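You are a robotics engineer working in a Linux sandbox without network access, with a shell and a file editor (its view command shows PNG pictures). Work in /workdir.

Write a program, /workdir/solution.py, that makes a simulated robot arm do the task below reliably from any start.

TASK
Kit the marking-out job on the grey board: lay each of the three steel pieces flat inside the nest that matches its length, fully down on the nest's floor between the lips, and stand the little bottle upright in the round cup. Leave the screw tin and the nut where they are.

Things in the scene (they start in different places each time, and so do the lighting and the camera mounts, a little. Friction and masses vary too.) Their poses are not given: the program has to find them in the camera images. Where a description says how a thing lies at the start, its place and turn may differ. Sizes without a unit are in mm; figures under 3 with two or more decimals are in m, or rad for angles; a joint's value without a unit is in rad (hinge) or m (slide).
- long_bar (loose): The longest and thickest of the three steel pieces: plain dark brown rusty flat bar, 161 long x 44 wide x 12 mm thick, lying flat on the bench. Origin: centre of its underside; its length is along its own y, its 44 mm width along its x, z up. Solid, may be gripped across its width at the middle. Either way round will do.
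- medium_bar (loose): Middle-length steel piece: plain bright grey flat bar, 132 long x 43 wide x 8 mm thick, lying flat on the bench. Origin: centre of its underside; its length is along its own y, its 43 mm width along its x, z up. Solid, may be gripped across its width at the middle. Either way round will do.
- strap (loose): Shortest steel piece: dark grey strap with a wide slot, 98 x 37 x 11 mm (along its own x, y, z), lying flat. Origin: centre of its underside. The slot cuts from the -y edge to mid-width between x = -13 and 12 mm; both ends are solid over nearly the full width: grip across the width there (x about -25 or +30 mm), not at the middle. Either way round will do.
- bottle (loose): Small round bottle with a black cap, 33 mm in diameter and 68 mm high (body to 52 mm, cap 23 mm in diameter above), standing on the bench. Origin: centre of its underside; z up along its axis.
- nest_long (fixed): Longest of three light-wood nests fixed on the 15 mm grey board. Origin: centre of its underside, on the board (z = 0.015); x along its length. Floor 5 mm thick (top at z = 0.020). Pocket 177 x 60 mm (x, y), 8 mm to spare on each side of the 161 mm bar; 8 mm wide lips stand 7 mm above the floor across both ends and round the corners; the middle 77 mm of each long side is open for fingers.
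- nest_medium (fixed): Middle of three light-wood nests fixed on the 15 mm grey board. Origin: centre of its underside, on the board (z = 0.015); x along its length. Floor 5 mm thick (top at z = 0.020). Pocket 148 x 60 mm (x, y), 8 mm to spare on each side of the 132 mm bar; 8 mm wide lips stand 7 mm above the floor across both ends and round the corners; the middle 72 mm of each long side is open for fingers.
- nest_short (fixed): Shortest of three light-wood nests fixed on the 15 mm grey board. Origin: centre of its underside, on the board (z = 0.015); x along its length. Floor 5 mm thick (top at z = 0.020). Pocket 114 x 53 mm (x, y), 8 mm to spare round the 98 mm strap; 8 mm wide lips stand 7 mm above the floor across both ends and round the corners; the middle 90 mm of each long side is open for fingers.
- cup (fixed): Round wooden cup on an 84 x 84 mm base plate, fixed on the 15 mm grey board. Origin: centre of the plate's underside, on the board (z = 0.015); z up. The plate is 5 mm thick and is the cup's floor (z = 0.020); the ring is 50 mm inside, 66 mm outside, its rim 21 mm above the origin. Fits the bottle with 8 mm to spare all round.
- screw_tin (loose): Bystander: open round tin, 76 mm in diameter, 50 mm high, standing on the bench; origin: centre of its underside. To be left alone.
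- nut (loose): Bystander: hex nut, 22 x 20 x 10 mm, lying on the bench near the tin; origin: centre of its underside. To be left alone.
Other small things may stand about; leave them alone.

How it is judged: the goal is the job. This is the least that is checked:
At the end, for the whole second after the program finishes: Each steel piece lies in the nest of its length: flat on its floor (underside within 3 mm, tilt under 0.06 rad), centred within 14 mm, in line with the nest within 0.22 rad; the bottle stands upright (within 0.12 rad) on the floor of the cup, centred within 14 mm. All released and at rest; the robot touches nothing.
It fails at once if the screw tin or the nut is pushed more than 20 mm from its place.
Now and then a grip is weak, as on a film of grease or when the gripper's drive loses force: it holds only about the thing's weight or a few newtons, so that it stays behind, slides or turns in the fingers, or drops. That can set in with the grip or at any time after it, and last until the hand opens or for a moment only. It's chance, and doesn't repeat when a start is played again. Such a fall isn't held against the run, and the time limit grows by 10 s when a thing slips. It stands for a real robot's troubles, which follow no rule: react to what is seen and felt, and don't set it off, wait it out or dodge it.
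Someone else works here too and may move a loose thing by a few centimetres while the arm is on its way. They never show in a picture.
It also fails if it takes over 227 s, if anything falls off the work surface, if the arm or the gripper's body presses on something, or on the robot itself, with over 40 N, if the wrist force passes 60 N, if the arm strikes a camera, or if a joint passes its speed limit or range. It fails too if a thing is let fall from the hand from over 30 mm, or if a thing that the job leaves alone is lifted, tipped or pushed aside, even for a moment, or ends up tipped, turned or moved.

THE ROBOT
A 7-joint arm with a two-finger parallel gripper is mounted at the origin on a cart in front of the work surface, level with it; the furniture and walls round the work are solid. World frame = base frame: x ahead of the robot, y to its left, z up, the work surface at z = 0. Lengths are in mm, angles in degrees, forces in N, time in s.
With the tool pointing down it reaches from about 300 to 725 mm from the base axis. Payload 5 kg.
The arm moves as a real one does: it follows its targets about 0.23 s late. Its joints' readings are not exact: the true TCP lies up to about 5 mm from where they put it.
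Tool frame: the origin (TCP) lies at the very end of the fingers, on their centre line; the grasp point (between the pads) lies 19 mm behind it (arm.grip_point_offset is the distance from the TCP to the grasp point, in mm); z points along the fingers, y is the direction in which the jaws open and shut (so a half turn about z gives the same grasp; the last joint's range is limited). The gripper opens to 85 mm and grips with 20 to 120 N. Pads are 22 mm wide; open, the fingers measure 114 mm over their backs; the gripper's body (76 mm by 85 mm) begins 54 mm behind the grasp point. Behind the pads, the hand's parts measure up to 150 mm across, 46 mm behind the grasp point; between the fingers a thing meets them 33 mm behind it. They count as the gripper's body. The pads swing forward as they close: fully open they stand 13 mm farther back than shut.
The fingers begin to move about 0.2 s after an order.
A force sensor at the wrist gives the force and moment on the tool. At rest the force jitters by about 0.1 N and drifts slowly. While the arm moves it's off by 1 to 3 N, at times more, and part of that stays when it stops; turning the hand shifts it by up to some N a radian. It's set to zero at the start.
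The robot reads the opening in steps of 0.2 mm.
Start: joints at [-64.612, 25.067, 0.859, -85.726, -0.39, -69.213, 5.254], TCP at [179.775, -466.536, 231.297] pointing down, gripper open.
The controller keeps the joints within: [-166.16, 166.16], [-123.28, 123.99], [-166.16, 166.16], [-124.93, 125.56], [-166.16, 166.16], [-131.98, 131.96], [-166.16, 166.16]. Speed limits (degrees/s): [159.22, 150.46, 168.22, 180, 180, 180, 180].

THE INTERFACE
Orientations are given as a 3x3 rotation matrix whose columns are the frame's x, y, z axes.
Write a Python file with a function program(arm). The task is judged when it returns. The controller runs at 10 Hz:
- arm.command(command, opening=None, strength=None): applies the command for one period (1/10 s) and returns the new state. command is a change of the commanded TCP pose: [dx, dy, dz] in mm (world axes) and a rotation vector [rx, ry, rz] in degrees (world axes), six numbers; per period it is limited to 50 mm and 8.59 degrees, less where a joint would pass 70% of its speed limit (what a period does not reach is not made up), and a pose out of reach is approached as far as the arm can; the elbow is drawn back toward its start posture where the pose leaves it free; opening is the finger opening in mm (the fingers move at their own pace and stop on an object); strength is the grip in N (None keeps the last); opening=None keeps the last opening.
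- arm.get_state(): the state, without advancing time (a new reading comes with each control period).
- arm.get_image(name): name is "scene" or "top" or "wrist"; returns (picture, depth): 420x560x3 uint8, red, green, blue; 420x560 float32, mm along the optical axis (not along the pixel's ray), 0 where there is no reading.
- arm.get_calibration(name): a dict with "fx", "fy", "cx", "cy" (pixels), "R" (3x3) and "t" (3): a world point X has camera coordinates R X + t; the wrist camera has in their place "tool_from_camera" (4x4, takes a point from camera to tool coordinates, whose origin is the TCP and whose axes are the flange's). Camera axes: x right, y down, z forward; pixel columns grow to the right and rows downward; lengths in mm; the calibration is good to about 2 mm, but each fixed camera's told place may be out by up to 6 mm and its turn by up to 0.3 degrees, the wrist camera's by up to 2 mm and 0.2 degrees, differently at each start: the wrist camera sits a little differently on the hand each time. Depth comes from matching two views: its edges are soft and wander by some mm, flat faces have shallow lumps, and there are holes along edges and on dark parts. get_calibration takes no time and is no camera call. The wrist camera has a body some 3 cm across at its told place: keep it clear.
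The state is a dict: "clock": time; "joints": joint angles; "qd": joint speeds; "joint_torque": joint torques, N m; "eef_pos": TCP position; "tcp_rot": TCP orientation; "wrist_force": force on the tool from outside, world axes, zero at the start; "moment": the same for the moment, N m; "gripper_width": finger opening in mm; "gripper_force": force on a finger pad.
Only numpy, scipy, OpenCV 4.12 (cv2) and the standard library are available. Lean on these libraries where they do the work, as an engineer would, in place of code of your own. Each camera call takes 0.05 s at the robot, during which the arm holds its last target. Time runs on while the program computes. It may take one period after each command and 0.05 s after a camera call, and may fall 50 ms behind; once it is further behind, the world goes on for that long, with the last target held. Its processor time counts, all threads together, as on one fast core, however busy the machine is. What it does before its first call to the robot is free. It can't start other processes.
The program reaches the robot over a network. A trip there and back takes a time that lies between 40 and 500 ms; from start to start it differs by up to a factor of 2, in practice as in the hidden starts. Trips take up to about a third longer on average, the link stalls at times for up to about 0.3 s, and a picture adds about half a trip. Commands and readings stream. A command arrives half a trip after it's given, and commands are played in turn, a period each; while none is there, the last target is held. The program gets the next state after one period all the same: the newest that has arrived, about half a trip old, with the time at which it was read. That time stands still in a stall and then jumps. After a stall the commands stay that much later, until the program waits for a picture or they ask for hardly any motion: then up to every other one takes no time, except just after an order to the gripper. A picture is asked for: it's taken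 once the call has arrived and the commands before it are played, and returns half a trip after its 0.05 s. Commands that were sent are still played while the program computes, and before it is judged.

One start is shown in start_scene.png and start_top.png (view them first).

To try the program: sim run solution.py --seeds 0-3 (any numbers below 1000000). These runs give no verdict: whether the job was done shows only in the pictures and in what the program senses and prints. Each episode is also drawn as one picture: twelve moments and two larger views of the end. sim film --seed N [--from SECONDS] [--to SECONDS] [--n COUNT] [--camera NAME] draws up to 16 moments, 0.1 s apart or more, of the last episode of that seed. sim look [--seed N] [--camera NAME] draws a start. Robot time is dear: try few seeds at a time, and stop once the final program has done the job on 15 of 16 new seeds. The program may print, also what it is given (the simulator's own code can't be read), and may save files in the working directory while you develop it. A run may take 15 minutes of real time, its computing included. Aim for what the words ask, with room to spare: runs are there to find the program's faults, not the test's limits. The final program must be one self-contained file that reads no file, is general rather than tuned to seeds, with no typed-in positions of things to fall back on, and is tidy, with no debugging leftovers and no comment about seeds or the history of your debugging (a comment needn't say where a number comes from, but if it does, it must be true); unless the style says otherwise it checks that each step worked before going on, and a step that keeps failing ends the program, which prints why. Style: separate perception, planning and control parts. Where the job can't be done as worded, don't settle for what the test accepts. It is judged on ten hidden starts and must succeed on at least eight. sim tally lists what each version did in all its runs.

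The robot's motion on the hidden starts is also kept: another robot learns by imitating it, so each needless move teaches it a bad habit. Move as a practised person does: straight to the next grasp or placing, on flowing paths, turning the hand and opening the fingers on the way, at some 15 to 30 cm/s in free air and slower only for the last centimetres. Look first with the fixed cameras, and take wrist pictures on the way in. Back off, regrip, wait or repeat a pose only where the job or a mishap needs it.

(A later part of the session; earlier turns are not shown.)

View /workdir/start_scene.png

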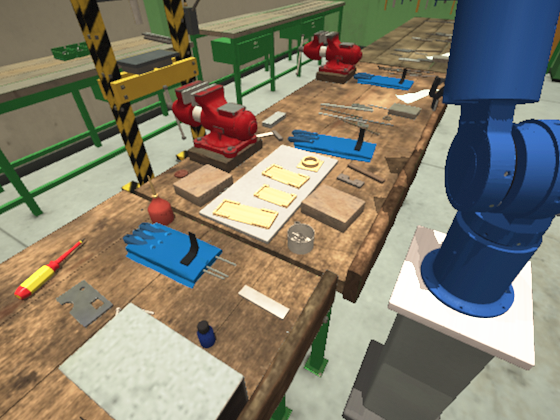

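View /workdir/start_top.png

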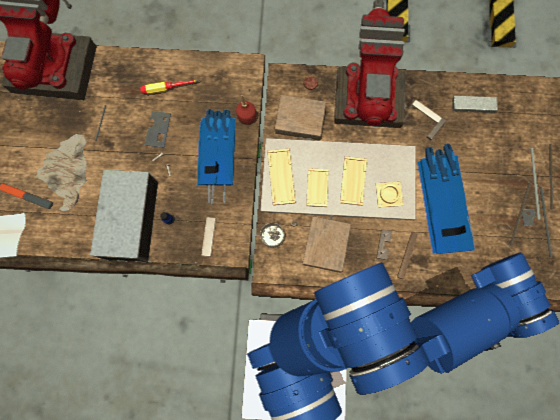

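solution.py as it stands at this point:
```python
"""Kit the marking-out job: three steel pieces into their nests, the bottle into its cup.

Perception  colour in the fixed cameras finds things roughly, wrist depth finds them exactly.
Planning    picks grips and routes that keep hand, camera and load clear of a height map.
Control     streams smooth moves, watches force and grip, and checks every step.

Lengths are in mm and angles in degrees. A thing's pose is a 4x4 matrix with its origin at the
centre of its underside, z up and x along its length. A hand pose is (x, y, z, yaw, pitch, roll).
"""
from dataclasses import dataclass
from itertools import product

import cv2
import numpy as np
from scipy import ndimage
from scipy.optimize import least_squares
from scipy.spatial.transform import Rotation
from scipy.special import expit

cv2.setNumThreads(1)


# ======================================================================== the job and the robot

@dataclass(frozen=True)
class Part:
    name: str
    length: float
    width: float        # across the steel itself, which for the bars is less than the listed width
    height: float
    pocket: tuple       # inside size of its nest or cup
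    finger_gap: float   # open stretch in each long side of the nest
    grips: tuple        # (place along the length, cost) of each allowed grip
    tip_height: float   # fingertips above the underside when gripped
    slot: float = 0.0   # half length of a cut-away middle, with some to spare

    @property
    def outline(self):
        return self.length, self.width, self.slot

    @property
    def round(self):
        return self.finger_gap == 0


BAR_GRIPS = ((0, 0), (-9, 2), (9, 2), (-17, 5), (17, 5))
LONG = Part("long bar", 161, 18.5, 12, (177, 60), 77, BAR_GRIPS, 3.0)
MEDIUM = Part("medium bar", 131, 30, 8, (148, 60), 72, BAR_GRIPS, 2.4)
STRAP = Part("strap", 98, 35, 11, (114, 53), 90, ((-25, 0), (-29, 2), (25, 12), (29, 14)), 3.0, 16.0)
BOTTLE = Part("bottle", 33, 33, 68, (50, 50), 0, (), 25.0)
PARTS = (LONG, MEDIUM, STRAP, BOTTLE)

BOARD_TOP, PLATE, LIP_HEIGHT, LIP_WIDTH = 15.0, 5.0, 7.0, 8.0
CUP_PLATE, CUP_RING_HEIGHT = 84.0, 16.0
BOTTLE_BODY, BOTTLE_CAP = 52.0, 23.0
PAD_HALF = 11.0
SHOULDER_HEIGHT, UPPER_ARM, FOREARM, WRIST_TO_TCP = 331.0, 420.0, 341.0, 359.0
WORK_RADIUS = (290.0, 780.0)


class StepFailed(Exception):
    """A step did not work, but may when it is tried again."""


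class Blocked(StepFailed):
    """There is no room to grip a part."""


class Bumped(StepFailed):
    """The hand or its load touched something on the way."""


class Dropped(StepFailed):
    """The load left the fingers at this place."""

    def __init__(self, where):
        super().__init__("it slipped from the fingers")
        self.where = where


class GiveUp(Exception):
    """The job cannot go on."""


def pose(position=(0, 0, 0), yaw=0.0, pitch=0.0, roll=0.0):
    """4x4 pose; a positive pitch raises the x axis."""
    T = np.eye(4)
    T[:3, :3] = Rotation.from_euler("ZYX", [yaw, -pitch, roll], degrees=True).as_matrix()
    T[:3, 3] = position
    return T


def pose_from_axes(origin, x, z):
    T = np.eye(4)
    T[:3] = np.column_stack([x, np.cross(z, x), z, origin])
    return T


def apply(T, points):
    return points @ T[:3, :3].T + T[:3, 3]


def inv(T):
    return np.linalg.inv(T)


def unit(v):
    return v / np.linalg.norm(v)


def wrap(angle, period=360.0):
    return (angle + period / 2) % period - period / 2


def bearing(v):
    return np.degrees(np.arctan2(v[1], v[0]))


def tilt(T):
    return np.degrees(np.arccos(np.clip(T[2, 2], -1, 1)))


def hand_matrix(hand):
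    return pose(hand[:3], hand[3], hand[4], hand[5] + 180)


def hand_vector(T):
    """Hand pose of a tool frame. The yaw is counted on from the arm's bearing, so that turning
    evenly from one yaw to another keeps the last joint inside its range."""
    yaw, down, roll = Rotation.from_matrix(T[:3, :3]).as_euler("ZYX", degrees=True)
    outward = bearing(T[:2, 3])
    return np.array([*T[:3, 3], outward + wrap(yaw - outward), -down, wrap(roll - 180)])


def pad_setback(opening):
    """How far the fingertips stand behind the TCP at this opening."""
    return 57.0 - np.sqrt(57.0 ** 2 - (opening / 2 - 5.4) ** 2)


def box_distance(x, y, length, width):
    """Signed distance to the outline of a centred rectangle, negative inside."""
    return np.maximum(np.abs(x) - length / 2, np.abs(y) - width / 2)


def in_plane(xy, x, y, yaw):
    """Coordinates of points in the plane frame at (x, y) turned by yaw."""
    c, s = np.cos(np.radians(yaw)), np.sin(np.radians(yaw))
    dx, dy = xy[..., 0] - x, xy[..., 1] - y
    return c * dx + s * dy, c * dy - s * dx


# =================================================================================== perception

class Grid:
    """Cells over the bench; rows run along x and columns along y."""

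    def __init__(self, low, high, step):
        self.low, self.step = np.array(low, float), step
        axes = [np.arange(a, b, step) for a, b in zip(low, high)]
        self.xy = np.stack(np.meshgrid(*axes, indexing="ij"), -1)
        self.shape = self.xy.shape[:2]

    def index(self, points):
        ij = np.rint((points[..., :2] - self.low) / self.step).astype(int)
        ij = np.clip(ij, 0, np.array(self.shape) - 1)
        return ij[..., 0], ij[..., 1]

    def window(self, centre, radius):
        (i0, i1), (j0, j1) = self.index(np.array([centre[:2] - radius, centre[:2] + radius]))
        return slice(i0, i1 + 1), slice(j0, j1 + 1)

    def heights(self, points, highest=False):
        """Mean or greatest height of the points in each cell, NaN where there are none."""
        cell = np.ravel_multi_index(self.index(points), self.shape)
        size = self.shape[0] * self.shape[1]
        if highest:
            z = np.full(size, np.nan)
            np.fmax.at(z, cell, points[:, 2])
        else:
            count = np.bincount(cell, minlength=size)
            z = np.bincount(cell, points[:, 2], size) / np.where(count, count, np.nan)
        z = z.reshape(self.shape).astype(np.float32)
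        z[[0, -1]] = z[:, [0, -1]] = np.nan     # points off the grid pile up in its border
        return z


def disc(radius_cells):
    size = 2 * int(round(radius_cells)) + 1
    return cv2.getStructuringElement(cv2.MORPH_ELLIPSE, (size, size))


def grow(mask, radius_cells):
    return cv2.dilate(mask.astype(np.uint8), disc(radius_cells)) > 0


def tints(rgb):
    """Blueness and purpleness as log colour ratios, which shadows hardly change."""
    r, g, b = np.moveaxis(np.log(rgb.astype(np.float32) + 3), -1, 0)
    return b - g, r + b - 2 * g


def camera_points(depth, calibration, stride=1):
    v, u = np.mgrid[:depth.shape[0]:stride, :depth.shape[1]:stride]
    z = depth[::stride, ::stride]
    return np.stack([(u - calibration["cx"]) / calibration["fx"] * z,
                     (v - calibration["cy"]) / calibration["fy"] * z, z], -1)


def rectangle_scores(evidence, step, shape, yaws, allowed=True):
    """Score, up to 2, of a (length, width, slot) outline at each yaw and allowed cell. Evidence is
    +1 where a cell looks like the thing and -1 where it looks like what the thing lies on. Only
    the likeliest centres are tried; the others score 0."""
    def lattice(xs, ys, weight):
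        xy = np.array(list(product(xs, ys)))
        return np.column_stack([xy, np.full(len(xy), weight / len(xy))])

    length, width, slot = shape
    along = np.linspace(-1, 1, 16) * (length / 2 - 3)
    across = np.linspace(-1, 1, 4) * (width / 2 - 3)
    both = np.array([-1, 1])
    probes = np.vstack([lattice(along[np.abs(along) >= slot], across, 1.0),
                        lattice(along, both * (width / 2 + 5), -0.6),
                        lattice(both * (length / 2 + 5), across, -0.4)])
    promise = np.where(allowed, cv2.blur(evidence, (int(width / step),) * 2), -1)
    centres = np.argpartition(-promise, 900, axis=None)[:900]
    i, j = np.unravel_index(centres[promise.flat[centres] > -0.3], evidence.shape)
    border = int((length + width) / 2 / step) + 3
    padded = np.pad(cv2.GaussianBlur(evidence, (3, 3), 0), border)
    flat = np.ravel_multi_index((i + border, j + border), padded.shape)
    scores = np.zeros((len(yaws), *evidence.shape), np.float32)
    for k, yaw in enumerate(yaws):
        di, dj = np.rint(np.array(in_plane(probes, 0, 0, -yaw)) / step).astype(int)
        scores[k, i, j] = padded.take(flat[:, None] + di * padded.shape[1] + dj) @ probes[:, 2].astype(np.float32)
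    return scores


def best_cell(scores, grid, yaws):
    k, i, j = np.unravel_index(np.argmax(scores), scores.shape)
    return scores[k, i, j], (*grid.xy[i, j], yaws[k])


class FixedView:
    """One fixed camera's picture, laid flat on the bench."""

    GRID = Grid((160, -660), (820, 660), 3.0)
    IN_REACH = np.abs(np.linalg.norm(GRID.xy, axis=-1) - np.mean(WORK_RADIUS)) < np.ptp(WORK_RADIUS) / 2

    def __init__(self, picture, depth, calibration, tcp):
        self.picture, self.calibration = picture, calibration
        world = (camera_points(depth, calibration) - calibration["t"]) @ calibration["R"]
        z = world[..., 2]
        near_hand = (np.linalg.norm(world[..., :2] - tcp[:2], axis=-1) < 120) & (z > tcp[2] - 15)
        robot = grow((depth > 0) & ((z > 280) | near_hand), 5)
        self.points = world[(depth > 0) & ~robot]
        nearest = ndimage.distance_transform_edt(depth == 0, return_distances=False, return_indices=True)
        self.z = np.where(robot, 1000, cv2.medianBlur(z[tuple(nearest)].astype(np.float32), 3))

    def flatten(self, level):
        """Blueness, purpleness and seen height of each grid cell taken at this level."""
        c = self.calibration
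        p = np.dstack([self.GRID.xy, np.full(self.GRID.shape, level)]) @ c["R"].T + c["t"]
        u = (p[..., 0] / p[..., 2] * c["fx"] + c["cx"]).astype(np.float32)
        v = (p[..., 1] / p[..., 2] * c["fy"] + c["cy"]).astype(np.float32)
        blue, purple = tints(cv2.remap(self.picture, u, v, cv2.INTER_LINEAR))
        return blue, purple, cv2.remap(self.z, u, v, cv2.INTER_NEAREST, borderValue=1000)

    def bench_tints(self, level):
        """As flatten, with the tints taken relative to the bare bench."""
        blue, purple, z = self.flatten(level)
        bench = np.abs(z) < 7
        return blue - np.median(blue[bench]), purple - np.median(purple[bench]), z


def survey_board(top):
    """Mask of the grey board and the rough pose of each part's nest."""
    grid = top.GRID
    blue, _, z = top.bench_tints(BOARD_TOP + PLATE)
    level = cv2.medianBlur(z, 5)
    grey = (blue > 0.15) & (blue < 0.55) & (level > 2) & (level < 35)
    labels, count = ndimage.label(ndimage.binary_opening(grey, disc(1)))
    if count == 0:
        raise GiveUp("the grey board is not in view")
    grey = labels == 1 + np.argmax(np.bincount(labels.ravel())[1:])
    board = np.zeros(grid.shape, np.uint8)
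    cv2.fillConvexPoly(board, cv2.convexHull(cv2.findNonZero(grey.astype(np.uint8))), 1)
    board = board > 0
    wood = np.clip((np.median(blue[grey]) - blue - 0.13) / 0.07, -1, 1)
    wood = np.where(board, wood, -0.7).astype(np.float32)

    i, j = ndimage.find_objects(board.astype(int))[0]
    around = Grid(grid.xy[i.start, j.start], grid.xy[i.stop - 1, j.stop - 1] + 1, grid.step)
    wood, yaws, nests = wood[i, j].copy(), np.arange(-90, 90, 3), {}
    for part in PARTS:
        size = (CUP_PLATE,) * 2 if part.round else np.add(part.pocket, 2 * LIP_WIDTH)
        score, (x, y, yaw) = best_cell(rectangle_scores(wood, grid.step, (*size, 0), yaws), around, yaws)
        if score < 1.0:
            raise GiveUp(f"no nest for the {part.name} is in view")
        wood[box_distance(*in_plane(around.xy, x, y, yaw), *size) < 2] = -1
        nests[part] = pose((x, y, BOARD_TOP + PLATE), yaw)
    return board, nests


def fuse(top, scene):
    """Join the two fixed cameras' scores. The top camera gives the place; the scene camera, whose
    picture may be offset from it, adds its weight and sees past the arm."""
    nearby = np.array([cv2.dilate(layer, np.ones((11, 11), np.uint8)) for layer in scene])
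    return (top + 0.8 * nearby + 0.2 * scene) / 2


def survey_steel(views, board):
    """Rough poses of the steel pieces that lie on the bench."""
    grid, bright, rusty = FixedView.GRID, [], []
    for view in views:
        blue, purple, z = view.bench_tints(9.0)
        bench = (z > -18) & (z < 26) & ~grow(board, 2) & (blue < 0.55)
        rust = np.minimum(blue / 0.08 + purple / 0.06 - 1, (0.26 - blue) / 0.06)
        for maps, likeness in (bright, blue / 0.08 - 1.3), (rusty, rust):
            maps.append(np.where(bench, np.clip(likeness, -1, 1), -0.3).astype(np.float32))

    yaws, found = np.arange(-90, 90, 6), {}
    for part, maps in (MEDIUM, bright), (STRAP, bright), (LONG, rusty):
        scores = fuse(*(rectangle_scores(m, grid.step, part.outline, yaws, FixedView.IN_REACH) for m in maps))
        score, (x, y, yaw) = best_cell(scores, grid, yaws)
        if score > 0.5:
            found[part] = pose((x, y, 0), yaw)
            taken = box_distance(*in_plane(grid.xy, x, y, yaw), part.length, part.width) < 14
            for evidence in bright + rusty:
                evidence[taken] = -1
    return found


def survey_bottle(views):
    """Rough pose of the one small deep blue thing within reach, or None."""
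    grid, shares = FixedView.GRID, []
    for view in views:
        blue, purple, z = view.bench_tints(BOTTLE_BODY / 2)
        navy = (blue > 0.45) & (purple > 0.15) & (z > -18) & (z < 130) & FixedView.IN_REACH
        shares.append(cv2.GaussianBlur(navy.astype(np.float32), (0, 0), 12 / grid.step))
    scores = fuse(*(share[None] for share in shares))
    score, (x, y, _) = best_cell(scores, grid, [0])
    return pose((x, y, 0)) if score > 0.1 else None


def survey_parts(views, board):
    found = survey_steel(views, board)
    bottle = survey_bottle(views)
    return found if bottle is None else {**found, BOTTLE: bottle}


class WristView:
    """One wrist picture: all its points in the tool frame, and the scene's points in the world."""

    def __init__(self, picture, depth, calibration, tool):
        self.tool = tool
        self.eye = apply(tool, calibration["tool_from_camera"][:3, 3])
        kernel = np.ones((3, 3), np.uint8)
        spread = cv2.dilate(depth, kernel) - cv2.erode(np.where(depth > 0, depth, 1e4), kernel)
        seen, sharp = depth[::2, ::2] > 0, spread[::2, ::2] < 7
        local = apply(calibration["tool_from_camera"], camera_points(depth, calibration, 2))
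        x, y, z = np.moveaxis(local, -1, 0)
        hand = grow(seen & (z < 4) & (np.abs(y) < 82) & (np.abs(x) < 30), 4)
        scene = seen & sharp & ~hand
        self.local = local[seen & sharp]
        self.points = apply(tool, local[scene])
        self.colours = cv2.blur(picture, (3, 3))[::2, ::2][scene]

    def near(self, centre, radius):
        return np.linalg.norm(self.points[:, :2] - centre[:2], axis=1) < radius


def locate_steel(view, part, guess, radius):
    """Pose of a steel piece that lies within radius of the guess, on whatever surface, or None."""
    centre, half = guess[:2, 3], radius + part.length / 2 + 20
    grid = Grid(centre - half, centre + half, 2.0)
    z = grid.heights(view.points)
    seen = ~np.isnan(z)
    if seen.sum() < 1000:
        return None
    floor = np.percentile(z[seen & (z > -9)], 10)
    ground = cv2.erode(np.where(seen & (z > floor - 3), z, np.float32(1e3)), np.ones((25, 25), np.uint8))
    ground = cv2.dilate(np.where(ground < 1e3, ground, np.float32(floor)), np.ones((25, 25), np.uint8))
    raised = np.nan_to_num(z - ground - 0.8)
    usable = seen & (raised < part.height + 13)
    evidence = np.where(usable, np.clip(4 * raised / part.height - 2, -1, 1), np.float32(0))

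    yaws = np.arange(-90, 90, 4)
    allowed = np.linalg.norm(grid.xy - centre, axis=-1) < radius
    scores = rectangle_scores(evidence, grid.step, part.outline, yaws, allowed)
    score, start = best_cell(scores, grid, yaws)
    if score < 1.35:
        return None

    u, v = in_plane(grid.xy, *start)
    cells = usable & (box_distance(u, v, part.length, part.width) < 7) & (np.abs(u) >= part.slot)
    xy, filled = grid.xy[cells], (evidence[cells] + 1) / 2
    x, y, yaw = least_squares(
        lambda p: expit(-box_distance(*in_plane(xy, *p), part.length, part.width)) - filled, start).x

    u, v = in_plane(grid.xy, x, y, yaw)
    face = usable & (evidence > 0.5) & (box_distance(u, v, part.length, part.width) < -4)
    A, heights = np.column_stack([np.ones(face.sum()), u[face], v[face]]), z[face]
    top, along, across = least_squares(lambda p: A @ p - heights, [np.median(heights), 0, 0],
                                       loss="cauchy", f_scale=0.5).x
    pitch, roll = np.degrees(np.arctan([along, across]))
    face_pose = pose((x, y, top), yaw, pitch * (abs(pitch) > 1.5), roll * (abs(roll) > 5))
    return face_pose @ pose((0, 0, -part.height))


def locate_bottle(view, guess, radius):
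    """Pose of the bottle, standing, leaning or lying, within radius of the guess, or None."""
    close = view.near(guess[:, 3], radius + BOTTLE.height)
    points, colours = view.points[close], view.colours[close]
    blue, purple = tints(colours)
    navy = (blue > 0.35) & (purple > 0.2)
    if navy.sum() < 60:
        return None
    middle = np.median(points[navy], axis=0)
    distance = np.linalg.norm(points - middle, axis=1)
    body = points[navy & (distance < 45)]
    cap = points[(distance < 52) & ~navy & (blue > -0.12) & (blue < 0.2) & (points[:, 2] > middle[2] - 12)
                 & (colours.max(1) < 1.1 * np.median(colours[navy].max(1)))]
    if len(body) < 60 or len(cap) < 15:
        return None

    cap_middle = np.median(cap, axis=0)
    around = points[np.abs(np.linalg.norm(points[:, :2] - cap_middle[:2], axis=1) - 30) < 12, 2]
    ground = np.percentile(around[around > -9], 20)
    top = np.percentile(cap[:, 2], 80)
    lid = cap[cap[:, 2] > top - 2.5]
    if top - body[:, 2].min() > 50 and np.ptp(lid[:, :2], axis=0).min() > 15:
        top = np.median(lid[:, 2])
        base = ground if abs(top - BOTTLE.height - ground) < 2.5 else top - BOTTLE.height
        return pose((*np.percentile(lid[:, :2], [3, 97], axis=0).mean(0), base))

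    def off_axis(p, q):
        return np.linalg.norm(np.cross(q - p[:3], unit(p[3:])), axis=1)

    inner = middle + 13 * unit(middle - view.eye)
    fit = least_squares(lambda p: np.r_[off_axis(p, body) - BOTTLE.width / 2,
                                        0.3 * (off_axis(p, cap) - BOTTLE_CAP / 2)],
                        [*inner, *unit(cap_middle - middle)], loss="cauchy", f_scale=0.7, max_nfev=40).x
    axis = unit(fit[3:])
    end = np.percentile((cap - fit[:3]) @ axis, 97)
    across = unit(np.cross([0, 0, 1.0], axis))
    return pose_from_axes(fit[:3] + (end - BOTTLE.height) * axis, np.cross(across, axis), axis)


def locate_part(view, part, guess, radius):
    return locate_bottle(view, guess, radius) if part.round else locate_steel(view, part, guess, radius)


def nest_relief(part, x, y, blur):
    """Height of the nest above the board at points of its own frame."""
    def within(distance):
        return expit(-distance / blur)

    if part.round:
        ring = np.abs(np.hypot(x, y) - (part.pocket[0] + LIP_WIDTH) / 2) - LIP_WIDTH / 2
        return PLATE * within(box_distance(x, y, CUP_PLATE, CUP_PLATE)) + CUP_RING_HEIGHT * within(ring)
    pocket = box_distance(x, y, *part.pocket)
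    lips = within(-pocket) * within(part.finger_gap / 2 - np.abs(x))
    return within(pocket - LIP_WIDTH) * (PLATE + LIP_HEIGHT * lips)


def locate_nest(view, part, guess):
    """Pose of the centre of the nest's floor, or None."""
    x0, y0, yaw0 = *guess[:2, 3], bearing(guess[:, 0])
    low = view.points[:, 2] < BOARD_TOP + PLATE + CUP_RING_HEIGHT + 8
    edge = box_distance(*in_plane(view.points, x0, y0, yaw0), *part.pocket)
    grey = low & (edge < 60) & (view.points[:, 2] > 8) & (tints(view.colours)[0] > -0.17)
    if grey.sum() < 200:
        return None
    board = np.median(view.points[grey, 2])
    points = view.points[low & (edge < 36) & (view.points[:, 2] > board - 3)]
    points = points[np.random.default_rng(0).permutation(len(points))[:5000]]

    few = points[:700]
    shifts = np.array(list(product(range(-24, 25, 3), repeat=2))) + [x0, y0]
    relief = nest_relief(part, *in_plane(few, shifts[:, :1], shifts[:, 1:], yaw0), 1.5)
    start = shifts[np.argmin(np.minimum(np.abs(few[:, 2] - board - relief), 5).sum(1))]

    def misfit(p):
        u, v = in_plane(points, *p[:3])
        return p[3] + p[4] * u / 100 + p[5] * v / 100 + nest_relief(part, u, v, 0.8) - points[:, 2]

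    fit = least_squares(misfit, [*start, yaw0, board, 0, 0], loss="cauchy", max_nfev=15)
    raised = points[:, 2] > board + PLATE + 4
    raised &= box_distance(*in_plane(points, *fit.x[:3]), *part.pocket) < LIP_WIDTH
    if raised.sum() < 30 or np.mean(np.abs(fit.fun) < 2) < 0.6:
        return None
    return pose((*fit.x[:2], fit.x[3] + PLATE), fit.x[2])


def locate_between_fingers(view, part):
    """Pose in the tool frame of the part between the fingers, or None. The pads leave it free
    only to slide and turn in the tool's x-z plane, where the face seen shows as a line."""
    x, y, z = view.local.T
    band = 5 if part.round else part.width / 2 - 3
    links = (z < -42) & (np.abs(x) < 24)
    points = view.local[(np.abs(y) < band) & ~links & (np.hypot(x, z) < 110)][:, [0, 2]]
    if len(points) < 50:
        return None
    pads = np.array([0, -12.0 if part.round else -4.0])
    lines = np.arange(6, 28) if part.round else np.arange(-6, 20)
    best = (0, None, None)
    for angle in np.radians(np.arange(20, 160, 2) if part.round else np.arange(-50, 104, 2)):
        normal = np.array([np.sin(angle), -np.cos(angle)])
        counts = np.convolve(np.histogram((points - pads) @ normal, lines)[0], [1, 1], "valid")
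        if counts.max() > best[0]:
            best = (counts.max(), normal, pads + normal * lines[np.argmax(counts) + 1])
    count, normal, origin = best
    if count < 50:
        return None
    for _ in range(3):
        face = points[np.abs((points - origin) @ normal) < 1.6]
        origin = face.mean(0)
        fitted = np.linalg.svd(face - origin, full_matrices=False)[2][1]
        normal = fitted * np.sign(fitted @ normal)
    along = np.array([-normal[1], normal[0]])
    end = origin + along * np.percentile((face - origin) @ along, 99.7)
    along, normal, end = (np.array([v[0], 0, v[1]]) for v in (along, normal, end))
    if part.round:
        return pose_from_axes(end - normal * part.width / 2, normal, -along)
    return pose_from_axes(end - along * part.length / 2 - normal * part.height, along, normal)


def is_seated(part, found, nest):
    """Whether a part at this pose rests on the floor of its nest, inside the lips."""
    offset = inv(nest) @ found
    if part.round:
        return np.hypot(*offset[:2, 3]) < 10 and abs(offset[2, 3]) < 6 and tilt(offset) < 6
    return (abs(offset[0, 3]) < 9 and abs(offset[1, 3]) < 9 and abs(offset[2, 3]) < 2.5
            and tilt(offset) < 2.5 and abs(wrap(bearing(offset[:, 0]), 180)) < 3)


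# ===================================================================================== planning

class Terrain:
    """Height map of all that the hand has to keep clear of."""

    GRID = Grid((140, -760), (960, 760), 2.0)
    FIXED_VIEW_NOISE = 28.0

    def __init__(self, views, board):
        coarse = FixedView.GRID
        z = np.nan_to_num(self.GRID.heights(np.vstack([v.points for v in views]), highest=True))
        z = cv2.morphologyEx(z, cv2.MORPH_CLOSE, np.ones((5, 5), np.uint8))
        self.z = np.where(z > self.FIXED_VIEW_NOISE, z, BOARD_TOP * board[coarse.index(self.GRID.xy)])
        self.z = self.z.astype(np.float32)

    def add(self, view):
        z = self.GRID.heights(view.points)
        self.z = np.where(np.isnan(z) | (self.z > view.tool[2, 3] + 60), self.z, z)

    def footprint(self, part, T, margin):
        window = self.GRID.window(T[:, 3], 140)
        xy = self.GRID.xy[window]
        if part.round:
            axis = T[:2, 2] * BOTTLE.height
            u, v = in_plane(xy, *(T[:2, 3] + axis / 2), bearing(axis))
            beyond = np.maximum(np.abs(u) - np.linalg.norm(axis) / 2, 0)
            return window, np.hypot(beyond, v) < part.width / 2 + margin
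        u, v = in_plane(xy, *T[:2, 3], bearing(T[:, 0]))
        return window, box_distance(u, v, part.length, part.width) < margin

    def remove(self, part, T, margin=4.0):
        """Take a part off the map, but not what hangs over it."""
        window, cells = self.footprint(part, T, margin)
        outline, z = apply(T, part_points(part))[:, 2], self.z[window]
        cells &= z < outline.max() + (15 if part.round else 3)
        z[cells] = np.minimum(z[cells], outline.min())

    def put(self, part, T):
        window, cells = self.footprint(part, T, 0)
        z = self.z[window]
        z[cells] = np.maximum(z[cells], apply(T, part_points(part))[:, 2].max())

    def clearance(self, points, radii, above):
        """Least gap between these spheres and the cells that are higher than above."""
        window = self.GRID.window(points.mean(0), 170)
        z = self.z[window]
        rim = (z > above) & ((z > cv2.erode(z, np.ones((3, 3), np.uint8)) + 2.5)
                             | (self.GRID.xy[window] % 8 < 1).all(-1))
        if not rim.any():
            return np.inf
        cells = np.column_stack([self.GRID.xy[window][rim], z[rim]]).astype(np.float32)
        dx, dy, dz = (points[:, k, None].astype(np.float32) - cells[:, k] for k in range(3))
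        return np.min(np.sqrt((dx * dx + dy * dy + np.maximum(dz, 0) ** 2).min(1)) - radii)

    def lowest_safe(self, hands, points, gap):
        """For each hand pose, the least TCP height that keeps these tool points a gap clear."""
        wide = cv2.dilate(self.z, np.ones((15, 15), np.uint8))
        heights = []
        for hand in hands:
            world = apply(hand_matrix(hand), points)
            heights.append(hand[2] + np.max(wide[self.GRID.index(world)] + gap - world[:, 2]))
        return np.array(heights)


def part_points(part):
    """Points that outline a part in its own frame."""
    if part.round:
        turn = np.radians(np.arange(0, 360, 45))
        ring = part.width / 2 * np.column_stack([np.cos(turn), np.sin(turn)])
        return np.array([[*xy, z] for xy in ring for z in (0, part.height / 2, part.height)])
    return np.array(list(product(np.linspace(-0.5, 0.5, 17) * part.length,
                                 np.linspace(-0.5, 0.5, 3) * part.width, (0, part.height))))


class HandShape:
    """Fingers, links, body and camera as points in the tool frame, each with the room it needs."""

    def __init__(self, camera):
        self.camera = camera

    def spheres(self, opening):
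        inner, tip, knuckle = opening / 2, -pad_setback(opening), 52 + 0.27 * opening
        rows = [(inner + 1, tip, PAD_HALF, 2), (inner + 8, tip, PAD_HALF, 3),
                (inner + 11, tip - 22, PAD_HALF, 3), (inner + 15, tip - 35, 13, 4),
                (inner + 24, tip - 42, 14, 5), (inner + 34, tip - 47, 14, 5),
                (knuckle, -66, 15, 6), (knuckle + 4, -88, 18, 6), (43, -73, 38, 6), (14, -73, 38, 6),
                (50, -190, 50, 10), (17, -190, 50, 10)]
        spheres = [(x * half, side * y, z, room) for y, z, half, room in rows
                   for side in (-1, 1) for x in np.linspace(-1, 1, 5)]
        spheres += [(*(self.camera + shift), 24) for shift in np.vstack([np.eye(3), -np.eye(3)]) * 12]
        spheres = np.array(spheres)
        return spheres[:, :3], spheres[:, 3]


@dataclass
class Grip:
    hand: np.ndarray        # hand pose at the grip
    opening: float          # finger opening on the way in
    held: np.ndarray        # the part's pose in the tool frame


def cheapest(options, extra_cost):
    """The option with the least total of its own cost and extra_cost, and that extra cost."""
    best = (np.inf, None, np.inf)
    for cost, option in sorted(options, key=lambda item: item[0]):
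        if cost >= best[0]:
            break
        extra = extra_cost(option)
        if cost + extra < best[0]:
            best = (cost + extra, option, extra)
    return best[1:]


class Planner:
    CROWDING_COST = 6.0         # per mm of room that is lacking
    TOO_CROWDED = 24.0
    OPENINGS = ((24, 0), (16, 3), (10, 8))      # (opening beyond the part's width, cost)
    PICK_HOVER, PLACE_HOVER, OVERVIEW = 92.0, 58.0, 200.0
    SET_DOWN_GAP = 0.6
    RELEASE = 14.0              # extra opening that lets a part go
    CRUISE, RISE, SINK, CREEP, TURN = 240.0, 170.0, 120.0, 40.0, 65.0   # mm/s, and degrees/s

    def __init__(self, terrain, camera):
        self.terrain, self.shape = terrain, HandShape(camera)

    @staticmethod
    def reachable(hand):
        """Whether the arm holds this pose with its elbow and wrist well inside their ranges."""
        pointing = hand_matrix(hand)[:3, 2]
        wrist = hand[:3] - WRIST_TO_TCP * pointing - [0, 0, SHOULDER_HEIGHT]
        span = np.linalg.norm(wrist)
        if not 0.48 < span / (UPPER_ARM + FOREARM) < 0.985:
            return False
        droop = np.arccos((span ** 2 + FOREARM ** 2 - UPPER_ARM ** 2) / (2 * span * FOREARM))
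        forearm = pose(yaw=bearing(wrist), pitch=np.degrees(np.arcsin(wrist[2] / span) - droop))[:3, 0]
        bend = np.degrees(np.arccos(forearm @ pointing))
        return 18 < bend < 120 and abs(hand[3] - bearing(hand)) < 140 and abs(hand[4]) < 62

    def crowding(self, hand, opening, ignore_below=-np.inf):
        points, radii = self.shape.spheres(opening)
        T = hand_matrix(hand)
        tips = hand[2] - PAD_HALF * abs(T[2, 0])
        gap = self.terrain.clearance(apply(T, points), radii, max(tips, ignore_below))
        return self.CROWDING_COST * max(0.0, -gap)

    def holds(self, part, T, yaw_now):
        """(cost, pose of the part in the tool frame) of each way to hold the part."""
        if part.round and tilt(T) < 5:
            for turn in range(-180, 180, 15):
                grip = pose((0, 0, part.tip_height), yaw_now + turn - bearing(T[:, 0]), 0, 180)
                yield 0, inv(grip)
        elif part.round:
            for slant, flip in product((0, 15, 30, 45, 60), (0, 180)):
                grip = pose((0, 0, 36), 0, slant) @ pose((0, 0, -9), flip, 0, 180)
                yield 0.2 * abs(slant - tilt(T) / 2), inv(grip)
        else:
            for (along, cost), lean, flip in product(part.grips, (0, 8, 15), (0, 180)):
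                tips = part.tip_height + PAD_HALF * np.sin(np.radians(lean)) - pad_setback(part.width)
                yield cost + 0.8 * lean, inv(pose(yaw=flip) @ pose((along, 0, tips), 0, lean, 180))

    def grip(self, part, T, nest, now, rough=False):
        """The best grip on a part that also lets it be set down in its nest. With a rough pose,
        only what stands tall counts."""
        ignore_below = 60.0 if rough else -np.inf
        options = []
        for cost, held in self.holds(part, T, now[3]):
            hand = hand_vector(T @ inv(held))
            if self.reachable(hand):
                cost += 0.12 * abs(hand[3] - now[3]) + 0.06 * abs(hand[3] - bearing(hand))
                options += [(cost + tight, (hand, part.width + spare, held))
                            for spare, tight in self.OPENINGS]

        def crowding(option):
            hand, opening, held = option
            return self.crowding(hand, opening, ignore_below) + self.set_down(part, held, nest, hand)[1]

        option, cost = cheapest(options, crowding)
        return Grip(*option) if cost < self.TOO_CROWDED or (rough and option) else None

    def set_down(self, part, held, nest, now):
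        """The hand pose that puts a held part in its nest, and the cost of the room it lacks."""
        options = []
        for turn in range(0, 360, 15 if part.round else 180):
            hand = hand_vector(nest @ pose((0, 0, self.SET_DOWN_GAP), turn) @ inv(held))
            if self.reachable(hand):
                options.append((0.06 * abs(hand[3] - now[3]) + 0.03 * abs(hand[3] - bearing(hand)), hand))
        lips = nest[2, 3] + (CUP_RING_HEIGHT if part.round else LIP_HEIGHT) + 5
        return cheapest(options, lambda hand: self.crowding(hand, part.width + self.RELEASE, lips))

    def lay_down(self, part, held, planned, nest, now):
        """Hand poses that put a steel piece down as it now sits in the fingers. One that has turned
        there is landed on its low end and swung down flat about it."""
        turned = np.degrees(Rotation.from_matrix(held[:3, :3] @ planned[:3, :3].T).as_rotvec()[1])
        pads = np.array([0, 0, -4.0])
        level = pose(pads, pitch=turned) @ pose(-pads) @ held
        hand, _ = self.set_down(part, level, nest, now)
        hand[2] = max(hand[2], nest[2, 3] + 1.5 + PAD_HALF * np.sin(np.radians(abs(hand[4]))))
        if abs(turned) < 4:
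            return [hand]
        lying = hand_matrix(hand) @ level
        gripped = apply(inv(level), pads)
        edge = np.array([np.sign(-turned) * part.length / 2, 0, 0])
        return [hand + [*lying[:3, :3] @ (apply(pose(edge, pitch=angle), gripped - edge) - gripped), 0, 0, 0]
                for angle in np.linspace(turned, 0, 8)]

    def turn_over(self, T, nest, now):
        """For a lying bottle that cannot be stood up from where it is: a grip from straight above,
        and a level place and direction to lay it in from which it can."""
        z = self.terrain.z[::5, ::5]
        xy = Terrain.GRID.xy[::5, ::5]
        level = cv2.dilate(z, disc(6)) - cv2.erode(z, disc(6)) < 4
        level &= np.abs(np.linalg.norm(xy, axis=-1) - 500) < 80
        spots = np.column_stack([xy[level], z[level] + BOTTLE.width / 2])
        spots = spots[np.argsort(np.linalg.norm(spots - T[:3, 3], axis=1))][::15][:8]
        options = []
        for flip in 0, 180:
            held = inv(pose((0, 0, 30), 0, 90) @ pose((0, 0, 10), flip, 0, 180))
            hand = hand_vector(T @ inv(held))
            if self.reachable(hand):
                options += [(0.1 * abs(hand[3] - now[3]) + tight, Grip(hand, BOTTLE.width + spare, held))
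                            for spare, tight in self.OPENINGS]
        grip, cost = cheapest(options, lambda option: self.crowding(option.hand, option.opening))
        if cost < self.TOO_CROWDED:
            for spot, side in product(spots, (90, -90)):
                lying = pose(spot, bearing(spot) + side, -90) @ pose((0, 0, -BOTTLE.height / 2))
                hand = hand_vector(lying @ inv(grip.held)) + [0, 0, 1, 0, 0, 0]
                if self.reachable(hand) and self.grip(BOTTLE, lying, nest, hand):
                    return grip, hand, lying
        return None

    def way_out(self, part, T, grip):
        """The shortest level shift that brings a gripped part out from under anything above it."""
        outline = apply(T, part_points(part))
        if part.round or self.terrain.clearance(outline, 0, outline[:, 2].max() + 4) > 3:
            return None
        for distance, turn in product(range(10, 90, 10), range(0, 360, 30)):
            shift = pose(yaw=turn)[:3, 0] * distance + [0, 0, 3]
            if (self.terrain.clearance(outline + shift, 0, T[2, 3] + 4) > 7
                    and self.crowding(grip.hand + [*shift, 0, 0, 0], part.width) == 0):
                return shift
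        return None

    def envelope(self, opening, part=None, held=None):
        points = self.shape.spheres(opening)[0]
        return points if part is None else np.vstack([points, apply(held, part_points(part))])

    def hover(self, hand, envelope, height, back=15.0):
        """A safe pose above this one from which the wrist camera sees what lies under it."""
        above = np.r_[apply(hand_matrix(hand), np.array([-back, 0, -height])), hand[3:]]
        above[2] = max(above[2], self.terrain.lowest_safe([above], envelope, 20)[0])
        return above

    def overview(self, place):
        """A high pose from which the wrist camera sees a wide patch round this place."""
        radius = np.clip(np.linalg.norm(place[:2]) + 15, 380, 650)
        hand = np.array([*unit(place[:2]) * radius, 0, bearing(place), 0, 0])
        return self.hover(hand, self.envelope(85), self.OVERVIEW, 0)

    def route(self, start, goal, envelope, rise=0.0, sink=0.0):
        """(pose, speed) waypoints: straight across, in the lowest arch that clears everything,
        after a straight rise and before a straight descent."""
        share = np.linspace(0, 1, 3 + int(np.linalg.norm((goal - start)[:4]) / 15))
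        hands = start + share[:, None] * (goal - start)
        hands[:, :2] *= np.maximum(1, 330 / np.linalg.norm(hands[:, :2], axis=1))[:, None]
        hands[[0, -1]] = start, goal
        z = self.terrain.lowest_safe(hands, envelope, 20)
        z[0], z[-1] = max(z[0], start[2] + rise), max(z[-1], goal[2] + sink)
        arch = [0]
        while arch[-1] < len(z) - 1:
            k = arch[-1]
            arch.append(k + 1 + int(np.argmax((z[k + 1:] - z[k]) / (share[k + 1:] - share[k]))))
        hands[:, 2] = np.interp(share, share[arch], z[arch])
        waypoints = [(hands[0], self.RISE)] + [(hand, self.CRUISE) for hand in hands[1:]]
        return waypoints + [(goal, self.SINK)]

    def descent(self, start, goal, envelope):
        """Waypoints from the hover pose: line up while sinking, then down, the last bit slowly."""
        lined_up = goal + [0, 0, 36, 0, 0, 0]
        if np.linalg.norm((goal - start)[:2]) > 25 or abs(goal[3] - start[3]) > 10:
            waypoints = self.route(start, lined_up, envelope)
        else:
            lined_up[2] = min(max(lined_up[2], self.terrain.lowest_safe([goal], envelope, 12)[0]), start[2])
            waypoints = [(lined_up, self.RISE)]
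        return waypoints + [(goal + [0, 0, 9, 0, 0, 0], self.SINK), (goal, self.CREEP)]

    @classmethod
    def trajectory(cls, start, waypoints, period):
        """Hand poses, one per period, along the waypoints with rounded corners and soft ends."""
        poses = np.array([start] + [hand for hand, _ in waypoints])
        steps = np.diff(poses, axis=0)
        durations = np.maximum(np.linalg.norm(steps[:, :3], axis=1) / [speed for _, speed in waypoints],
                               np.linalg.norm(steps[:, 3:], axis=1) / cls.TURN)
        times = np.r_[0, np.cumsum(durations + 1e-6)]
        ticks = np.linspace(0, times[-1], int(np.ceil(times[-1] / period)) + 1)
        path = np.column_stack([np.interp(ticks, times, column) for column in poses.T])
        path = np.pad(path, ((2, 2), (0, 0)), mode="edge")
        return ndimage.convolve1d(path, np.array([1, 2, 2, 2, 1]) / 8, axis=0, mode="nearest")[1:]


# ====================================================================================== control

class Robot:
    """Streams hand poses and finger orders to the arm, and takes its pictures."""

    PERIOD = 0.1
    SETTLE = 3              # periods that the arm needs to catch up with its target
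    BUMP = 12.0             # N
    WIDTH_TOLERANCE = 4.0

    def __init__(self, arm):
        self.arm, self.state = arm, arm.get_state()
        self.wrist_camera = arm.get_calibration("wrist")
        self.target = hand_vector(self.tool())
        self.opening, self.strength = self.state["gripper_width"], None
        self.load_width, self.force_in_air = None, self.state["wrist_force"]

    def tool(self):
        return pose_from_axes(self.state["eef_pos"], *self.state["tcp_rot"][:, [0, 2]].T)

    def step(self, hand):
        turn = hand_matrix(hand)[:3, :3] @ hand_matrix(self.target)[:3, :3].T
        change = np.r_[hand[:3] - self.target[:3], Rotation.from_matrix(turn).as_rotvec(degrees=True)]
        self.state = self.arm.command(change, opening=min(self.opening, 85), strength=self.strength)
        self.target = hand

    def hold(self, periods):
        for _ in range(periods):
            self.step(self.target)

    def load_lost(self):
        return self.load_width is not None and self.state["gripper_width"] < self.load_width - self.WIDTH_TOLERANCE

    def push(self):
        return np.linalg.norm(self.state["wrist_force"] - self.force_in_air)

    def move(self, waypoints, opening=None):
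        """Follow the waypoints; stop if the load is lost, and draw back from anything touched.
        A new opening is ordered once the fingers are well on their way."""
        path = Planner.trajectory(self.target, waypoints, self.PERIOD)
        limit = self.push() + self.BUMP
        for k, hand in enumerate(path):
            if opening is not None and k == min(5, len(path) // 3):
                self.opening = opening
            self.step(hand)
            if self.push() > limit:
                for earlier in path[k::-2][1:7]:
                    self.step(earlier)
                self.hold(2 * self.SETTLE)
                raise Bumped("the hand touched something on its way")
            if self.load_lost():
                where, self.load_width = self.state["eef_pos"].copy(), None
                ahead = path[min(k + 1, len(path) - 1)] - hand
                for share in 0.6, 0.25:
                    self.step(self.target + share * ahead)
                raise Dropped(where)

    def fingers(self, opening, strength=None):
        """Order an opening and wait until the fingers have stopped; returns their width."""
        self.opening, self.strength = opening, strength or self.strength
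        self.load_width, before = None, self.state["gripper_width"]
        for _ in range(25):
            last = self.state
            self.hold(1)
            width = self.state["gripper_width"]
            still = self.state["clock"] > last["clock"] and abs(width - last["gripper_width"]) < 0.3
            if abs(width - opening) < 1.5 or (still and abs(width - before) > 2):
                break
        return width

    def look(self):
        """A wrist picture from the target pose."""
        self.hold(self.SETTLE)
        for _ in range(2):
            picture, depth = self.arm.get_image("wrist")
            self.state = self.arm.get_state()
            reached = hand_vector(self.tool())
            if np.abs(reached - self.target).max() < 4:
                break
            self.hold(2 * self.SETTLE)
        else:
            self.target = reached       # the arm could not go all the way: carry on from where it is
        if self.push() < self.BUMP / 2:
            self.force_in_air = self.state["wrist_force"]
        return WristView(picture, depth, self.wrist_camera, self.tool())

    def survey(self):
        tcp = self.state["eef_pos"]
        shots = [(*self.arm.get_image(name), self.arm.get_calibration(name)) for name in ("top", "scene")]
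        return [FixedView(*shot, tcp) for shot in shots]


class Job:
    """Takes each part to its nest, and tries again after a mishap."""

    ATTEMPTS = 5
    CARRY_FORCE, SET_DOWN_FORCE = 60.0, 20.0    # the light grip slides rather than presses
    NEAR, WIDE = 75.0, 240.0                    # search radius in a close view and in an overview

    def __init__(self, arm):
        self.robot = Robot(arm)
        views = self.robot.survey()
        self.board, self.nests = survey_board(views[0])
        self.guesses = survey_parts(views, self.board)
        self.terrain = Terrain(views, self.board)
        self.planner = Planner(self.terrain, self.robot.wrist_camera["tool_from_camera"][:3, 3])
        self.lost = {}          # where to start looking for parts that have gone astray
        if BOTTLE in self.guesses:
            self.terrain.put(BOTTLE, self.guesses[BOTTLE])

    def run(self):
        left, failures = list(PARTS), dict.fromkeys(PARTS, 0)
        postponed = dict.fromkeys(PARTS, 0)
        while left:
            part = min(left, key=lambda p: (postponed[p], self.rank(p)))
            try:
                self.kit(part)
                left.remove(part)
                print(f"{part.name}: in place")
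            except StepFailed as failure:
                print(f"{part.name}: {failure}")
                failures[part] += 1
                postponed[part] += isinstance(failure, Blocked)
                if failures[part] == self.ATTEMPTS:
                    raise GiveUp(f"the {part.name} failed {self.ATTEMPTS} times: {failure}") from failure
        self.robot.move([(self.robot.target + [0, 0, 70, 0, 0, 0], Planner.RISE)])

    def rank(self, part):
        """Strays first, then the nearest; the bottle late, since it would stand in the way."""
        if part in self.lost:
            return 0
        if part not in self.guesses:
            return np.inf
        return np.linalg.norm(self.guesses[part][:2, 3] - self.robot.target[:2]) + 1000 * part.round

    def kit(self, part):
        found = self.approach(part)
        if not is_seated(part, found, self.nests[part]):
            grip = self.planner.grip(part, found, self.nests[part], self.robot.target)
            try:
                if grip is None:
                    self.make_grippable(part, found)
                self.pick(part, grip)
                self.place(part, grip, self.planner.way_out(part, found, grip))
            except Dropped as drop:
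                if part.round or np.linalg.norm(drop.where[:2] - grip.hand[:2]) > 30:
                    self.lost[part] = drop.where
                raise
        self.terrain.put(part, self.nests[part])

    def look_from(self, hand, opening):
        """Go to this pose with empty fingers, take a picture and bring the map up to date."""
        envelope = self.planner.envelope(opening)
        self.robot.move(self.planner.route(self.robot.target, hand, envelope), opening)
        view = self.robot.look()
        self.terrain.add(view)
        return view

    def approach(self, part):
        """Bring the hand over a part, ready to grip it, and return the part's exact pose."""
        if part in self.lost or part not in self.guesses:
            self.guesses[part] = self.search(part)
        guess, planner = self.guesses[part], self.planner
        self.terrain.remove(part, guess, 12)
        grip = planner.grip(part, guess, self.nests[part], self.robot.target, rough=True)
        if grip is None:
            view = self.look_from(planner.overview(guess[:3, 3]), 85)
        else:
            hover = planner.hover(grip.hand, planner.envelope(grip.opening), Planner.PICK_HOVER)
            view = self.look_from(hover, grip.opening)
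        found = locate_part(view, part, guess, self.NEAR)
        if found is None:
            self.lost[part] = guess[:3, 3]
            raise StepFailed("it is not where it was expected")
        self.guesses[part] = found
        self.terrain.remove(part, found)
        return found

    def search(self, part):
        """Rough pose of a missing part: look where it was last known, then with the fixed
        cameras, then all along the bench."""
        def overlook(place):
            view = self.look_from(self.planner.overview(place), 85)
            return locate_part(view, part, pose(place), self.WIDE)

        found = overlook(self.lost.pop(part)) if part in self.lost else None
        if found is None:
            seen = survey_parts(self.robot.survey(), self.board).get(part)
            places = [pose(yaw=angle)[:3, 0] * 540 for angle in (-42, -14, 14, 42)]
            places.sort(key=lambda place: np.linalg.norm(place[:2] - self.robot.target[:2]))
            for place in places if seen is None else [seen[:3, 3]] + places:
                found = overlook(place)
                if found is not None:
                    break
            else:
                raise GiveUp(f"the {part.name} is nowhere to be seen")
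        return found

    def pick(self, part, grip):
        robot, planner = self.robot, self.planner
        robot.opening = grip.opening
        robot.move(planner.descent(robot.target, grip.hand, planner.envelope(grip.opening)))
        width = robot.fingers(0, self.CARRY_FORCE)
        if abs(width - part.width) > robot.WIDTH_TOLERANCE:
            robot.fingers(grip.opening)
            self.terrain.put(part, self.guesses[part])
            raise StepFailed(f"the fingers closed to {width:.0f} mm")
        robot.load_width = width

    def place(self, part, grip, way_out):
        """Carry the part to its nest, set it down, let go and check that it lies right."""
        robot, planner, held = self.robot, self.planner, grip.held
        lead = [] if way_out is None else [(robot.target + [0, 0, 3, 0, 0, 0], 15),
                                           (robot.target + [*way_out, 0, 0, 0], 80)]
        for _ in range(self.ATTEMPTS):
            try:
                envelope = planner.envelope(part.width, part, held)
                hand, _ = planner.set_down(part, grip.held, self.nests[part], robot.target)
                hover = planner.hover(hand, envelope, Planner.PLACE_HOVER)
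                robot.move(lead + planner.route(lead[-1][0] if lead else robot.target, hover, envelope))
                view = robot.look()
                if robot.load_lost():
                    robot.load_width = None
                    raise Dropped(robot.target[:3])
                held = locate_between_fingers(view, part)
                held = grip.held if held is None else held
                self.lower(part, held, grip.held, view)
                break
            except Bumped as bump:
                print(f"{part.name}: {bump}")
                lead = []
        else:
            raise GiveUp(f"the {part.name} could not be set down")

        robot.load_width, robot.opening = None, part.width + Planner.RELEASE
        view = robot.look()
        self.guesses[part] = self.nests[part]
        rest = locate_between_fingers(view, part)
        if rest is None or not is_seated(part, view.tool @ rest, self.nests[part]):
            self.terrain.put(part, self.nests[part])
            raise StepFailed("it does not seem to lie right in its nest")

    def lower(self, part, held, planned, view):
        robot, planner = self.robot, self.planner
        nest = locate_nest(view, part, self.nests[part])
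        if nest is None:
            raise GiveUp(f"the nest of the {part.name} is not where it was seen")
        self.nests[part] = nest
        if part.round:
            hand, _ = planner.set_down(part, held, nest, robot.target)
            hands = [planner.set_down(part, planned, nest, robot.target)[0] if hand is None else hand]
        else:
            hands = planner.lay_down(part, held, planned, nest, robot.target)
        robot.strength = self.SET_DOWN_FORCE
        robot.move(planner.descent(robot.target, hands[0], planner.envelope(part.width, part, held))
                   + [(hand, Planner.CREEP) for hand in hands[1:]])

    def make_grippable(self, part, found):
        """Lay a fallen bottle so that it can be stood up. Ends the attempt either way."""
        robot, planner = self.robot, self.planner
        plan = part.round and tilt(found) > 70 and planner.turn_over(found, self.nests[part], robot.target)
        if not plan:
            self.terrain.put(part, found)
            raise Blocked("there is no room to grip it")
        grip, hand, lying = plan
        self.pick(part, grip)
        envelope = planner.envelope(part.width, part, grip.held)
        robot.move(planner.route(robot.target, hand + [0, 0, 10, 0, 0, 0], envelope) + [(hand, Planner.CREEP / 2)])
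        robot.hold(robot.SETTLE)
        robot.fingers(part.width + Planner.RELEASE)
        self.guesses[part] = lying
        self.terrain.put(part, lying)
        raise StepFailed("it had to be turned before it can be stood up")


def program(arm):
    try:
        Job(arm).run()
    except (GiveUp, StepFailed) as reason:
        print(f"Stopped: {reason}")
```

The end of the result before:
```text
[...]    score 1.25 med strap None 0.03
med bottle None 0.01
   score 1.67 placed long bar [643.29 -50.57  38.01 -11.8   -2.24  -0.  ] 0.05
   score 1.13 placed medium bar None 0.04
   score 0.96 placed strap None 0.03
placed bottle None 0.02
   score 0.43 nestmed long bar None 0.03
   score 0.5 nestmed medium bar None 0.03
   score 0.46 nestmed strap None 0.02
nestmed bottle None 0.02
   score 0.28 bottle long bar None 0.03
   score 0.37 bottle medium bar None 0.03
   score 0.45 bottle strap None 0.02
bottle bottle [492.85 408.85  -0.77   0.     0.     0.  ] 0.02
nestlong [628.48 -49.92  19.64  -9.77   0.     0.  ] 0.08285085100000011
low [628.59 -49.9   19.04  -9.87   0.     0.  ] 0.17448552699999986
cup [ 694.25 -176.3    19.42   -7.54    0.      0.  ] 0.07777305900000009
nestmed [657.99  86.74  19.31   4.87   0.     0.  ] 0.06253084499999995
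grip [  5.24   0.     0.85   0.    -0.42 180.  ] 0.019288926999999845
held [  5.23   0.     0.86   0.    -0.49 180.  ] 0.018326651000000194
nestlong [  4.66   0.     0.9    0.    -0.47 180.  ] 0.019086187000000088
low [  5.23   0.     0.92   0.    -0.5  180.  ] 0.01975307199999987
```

```bash
cd /workdir; python3 - <<'E'
s=open('solution.py').read()
s=s.replace('''        turned = np.degrees(''','''        planned = planned @ pose(yaw=180 * (planned[0, 0] < 0))
        turned = np.degrees(''').replace("tilt(offset) < 2.5 and","tilt(offset) < 2 and")
open('solution.py','w').write(s)
E
cat > hook.py <<'E'

import pickle,os,time
np.set_printoptions(suppress=True,precision=1,linewidth=200)
_G={}
def _sh(T): return None if T is None else np.r_[T[:3,3],Rotation.from_matrix(T[:3,:3]).as_euler('ZYX',degrees=True)]
def _clk(): return '%5.1f'%_G['r'].state['clock']
def _wrap(name,fmt):
    f=globals()[name]
    def g(*a):
        r=f(*a); print(_clk(),name,fmt(a,r)); return r
    globals()[name]=g
_wrap('locate_part',lambda a,r:(a[1].name,_sh(r),None if r is None else (r-a[2])[:2,3]))
_wrap('locate_nest',lambda a,r:(_sh(r),None if r is None else (r-a[2])[:2,3]))
_wrap('locate_between_fingers',lambda a,r:_sh(r))
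_is=is_seated
def is_seated(p,f,n):
    r=_is(p,f,n); o=inv(n)@f
    if np.hypot(*o[:2,3])<60: print('   seated',r,_sh(o))
    return r
_ri=Robot.__init__
def _i(self,arm):
    _ri(self,arm); _G['r']=self; _G['n']=0; _G['log']=[]
    _G['d']='data/r%d'%abs(arm.get_calibration('top')['t'][0]*1000); os.makedirs(_G['d'],exist_ok=True); print(_G['d'])
Robot.__init__=_i
_st=Robot.step
def _s(self,h):
    _st(self,h); _G['log'].append((h,self.opening,self.state))
Robot.step=_s
_wi=WristView.__init__
def _w(self,*a):
    _G['n']+=1; pickle.dump(a,open(_G['d']+'/w%02d.pkl'%_G['n'],'wb')); pickle.dump(_G['log'],open(_G['d']+'/log.pkl','wb')); _wi(self,*a)
WristView.__init__=_w
_fi=FixedView.__init__
def _f(self,*a):
    _G['f']=_G.get('f',0)+1; pickle.dump(a,open(_G['d']+'/f%02d.pkl'%_G['f'],'wb')); _fi(self,*a)
FixedView.__init__=_f
_pk=Job.pick
def _p(self,part,grip):
    print('   grip',grip.hand,grip.opening,'held',_sh(grip.held)); _pk(self,part,grip); print(_clk(),'  width',self.robot.load_width,'push %.1f'%self.robot.push())
Job.pick=_p
_wo=Planner.way_out
def _o(self,*a):
    r=_wo(self,*a)
    if r is not None: print('   way out',r)
    return r
Planner.way_out=_o
E
cat > dev.sh <<'E'
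cat solution.py hook.py $2 > dev.py; sim run dev.py --seeds $1 | sed 's/array(//g;s/, \+/ /g'
E
time bash dev.sh 0
```

```text
seed 0: ran (44.73 s 0.76 s of it while the program computed)
  peaks (forces smoothed over 0.04 s; joint_speed as a share of its limit): {'wrist_N': 43.72 'joint_speed': 0.21}
  printed:
    data/r49473
      3.8 locate_part ('strap' [ 378.1 -390.  -2.8 0.7 0.  0. ]) [-9.9 -3. ]))
       grip [ 353.2 -390.3   -1.1    0.7   -0.     0. ] 59 held [  25.    -0.     1.7    0.     0.  -180. ]
      5.9   width 32.595 push 7.5
      8.3 locate_between_fingers [ 30.1   0.    3.7   0.   -0.8 180. ]
      8.3 locate_nest ([ 597.  -276.6 19.  -10.5 0.  0. ]) [-4.  -3.6]))
     10.3 locate_between_fingers [ 32.6   0.    5.4   0.   -0.4 180. ]
       seated True [ 2.7 -0.4 -0.8  0.1  0.3 -0. ]
    strap: in place
     12.7 locate_part ('long bar' [ 366.6 -260.3 0.1 -22.3 0.  0. ]) [-9.4 -2.3]))
       grip [ 366.6 -260.3    2.9  -22.3   -0.     0. ] 42.5 held [   0.    -0.     2.9    0.     0.  -180. ]
     14.8   width 17.835 push 42.0
     17.7 locate_between_fingers [ -0.1   0.    4.7   0.   -0.4 180. ]
     17.7 locate_nest ([629.7 -49.1 18.5 -9.7 0.  0. ]) [-4.3 -4.1]))
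     19.6 locate_between_fingers [  1.    0.    6.5   0.   -0.5 180. ]
       seated True [ 1.8 -1.  -0.1 -0.1  0.3 -0. ]
    long bar: in place
     22.4 locate_part ('medium bar' [483.5 215.  -0.1 -13.9 0.  0. ]) [-3.5 -1. ]))
       grip [483.5 215.    1.5 -13.9  -0.    0. ] 54 held [   0.    -0.     1.6    0.     0.  -180. ]
     24.5   width 27.265 push 25.1
     26.9 locate_between_fingers [  0.2   0.    3.6   0.   -0.3 180. ]
     26.9 locate_nest ([658.5 84.5 19.  5.1 0.  0. ]) [-5.5 -2.5]))
     28.8 locate_between_fingers [ 12.8   0.    6.5   0.   -0.7 180. ]
       seated False [13.4 -1.7 -1.2  0.1  0.6 -0.1]
    medium bar: it does not seem to lie right in its nest
     30.5 locate_part ('medium bar' [660.3 81.7 20.6 5.  0.  0. ]) [ 1.8 -2.7]))
       seated True [ 1.6 -2.9  1.6 -0.1  0.   0. ]
    medium bar: in place
     33.5 locate_part ('bottle' [492.4 410.4 -0.2 0.  0.  0. ]) [5.4 2.4]))
       grip [492.4 410.4  24.8   5.1  -0.    0. ] 57 held [ -0.   -0.   25.    5.1   0.  180. ]
     35.7   width 30.34 push 26.5
     39.8 locate_between_fingers [  5.8   0.   89.4   0.    6.5 180. ]
     39.8 locate_nest ([ 695.1 -176.8 18.1 83.5 0.  0. ]) [-4.9 -2.8]))
     42.2 locate_between_fingers [  7.6   0.   90.8   0.    7.9 180. ]
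       seated True [  0.9  -0.8  -0.3 -30.   -1.5  -0. ]
    bottle: in place
seed 0 drawn picture: /workdir/pics/film_11_0.png
1 run

real	1m29.728s
user	0m0.063s
sys	0m0.018s
```

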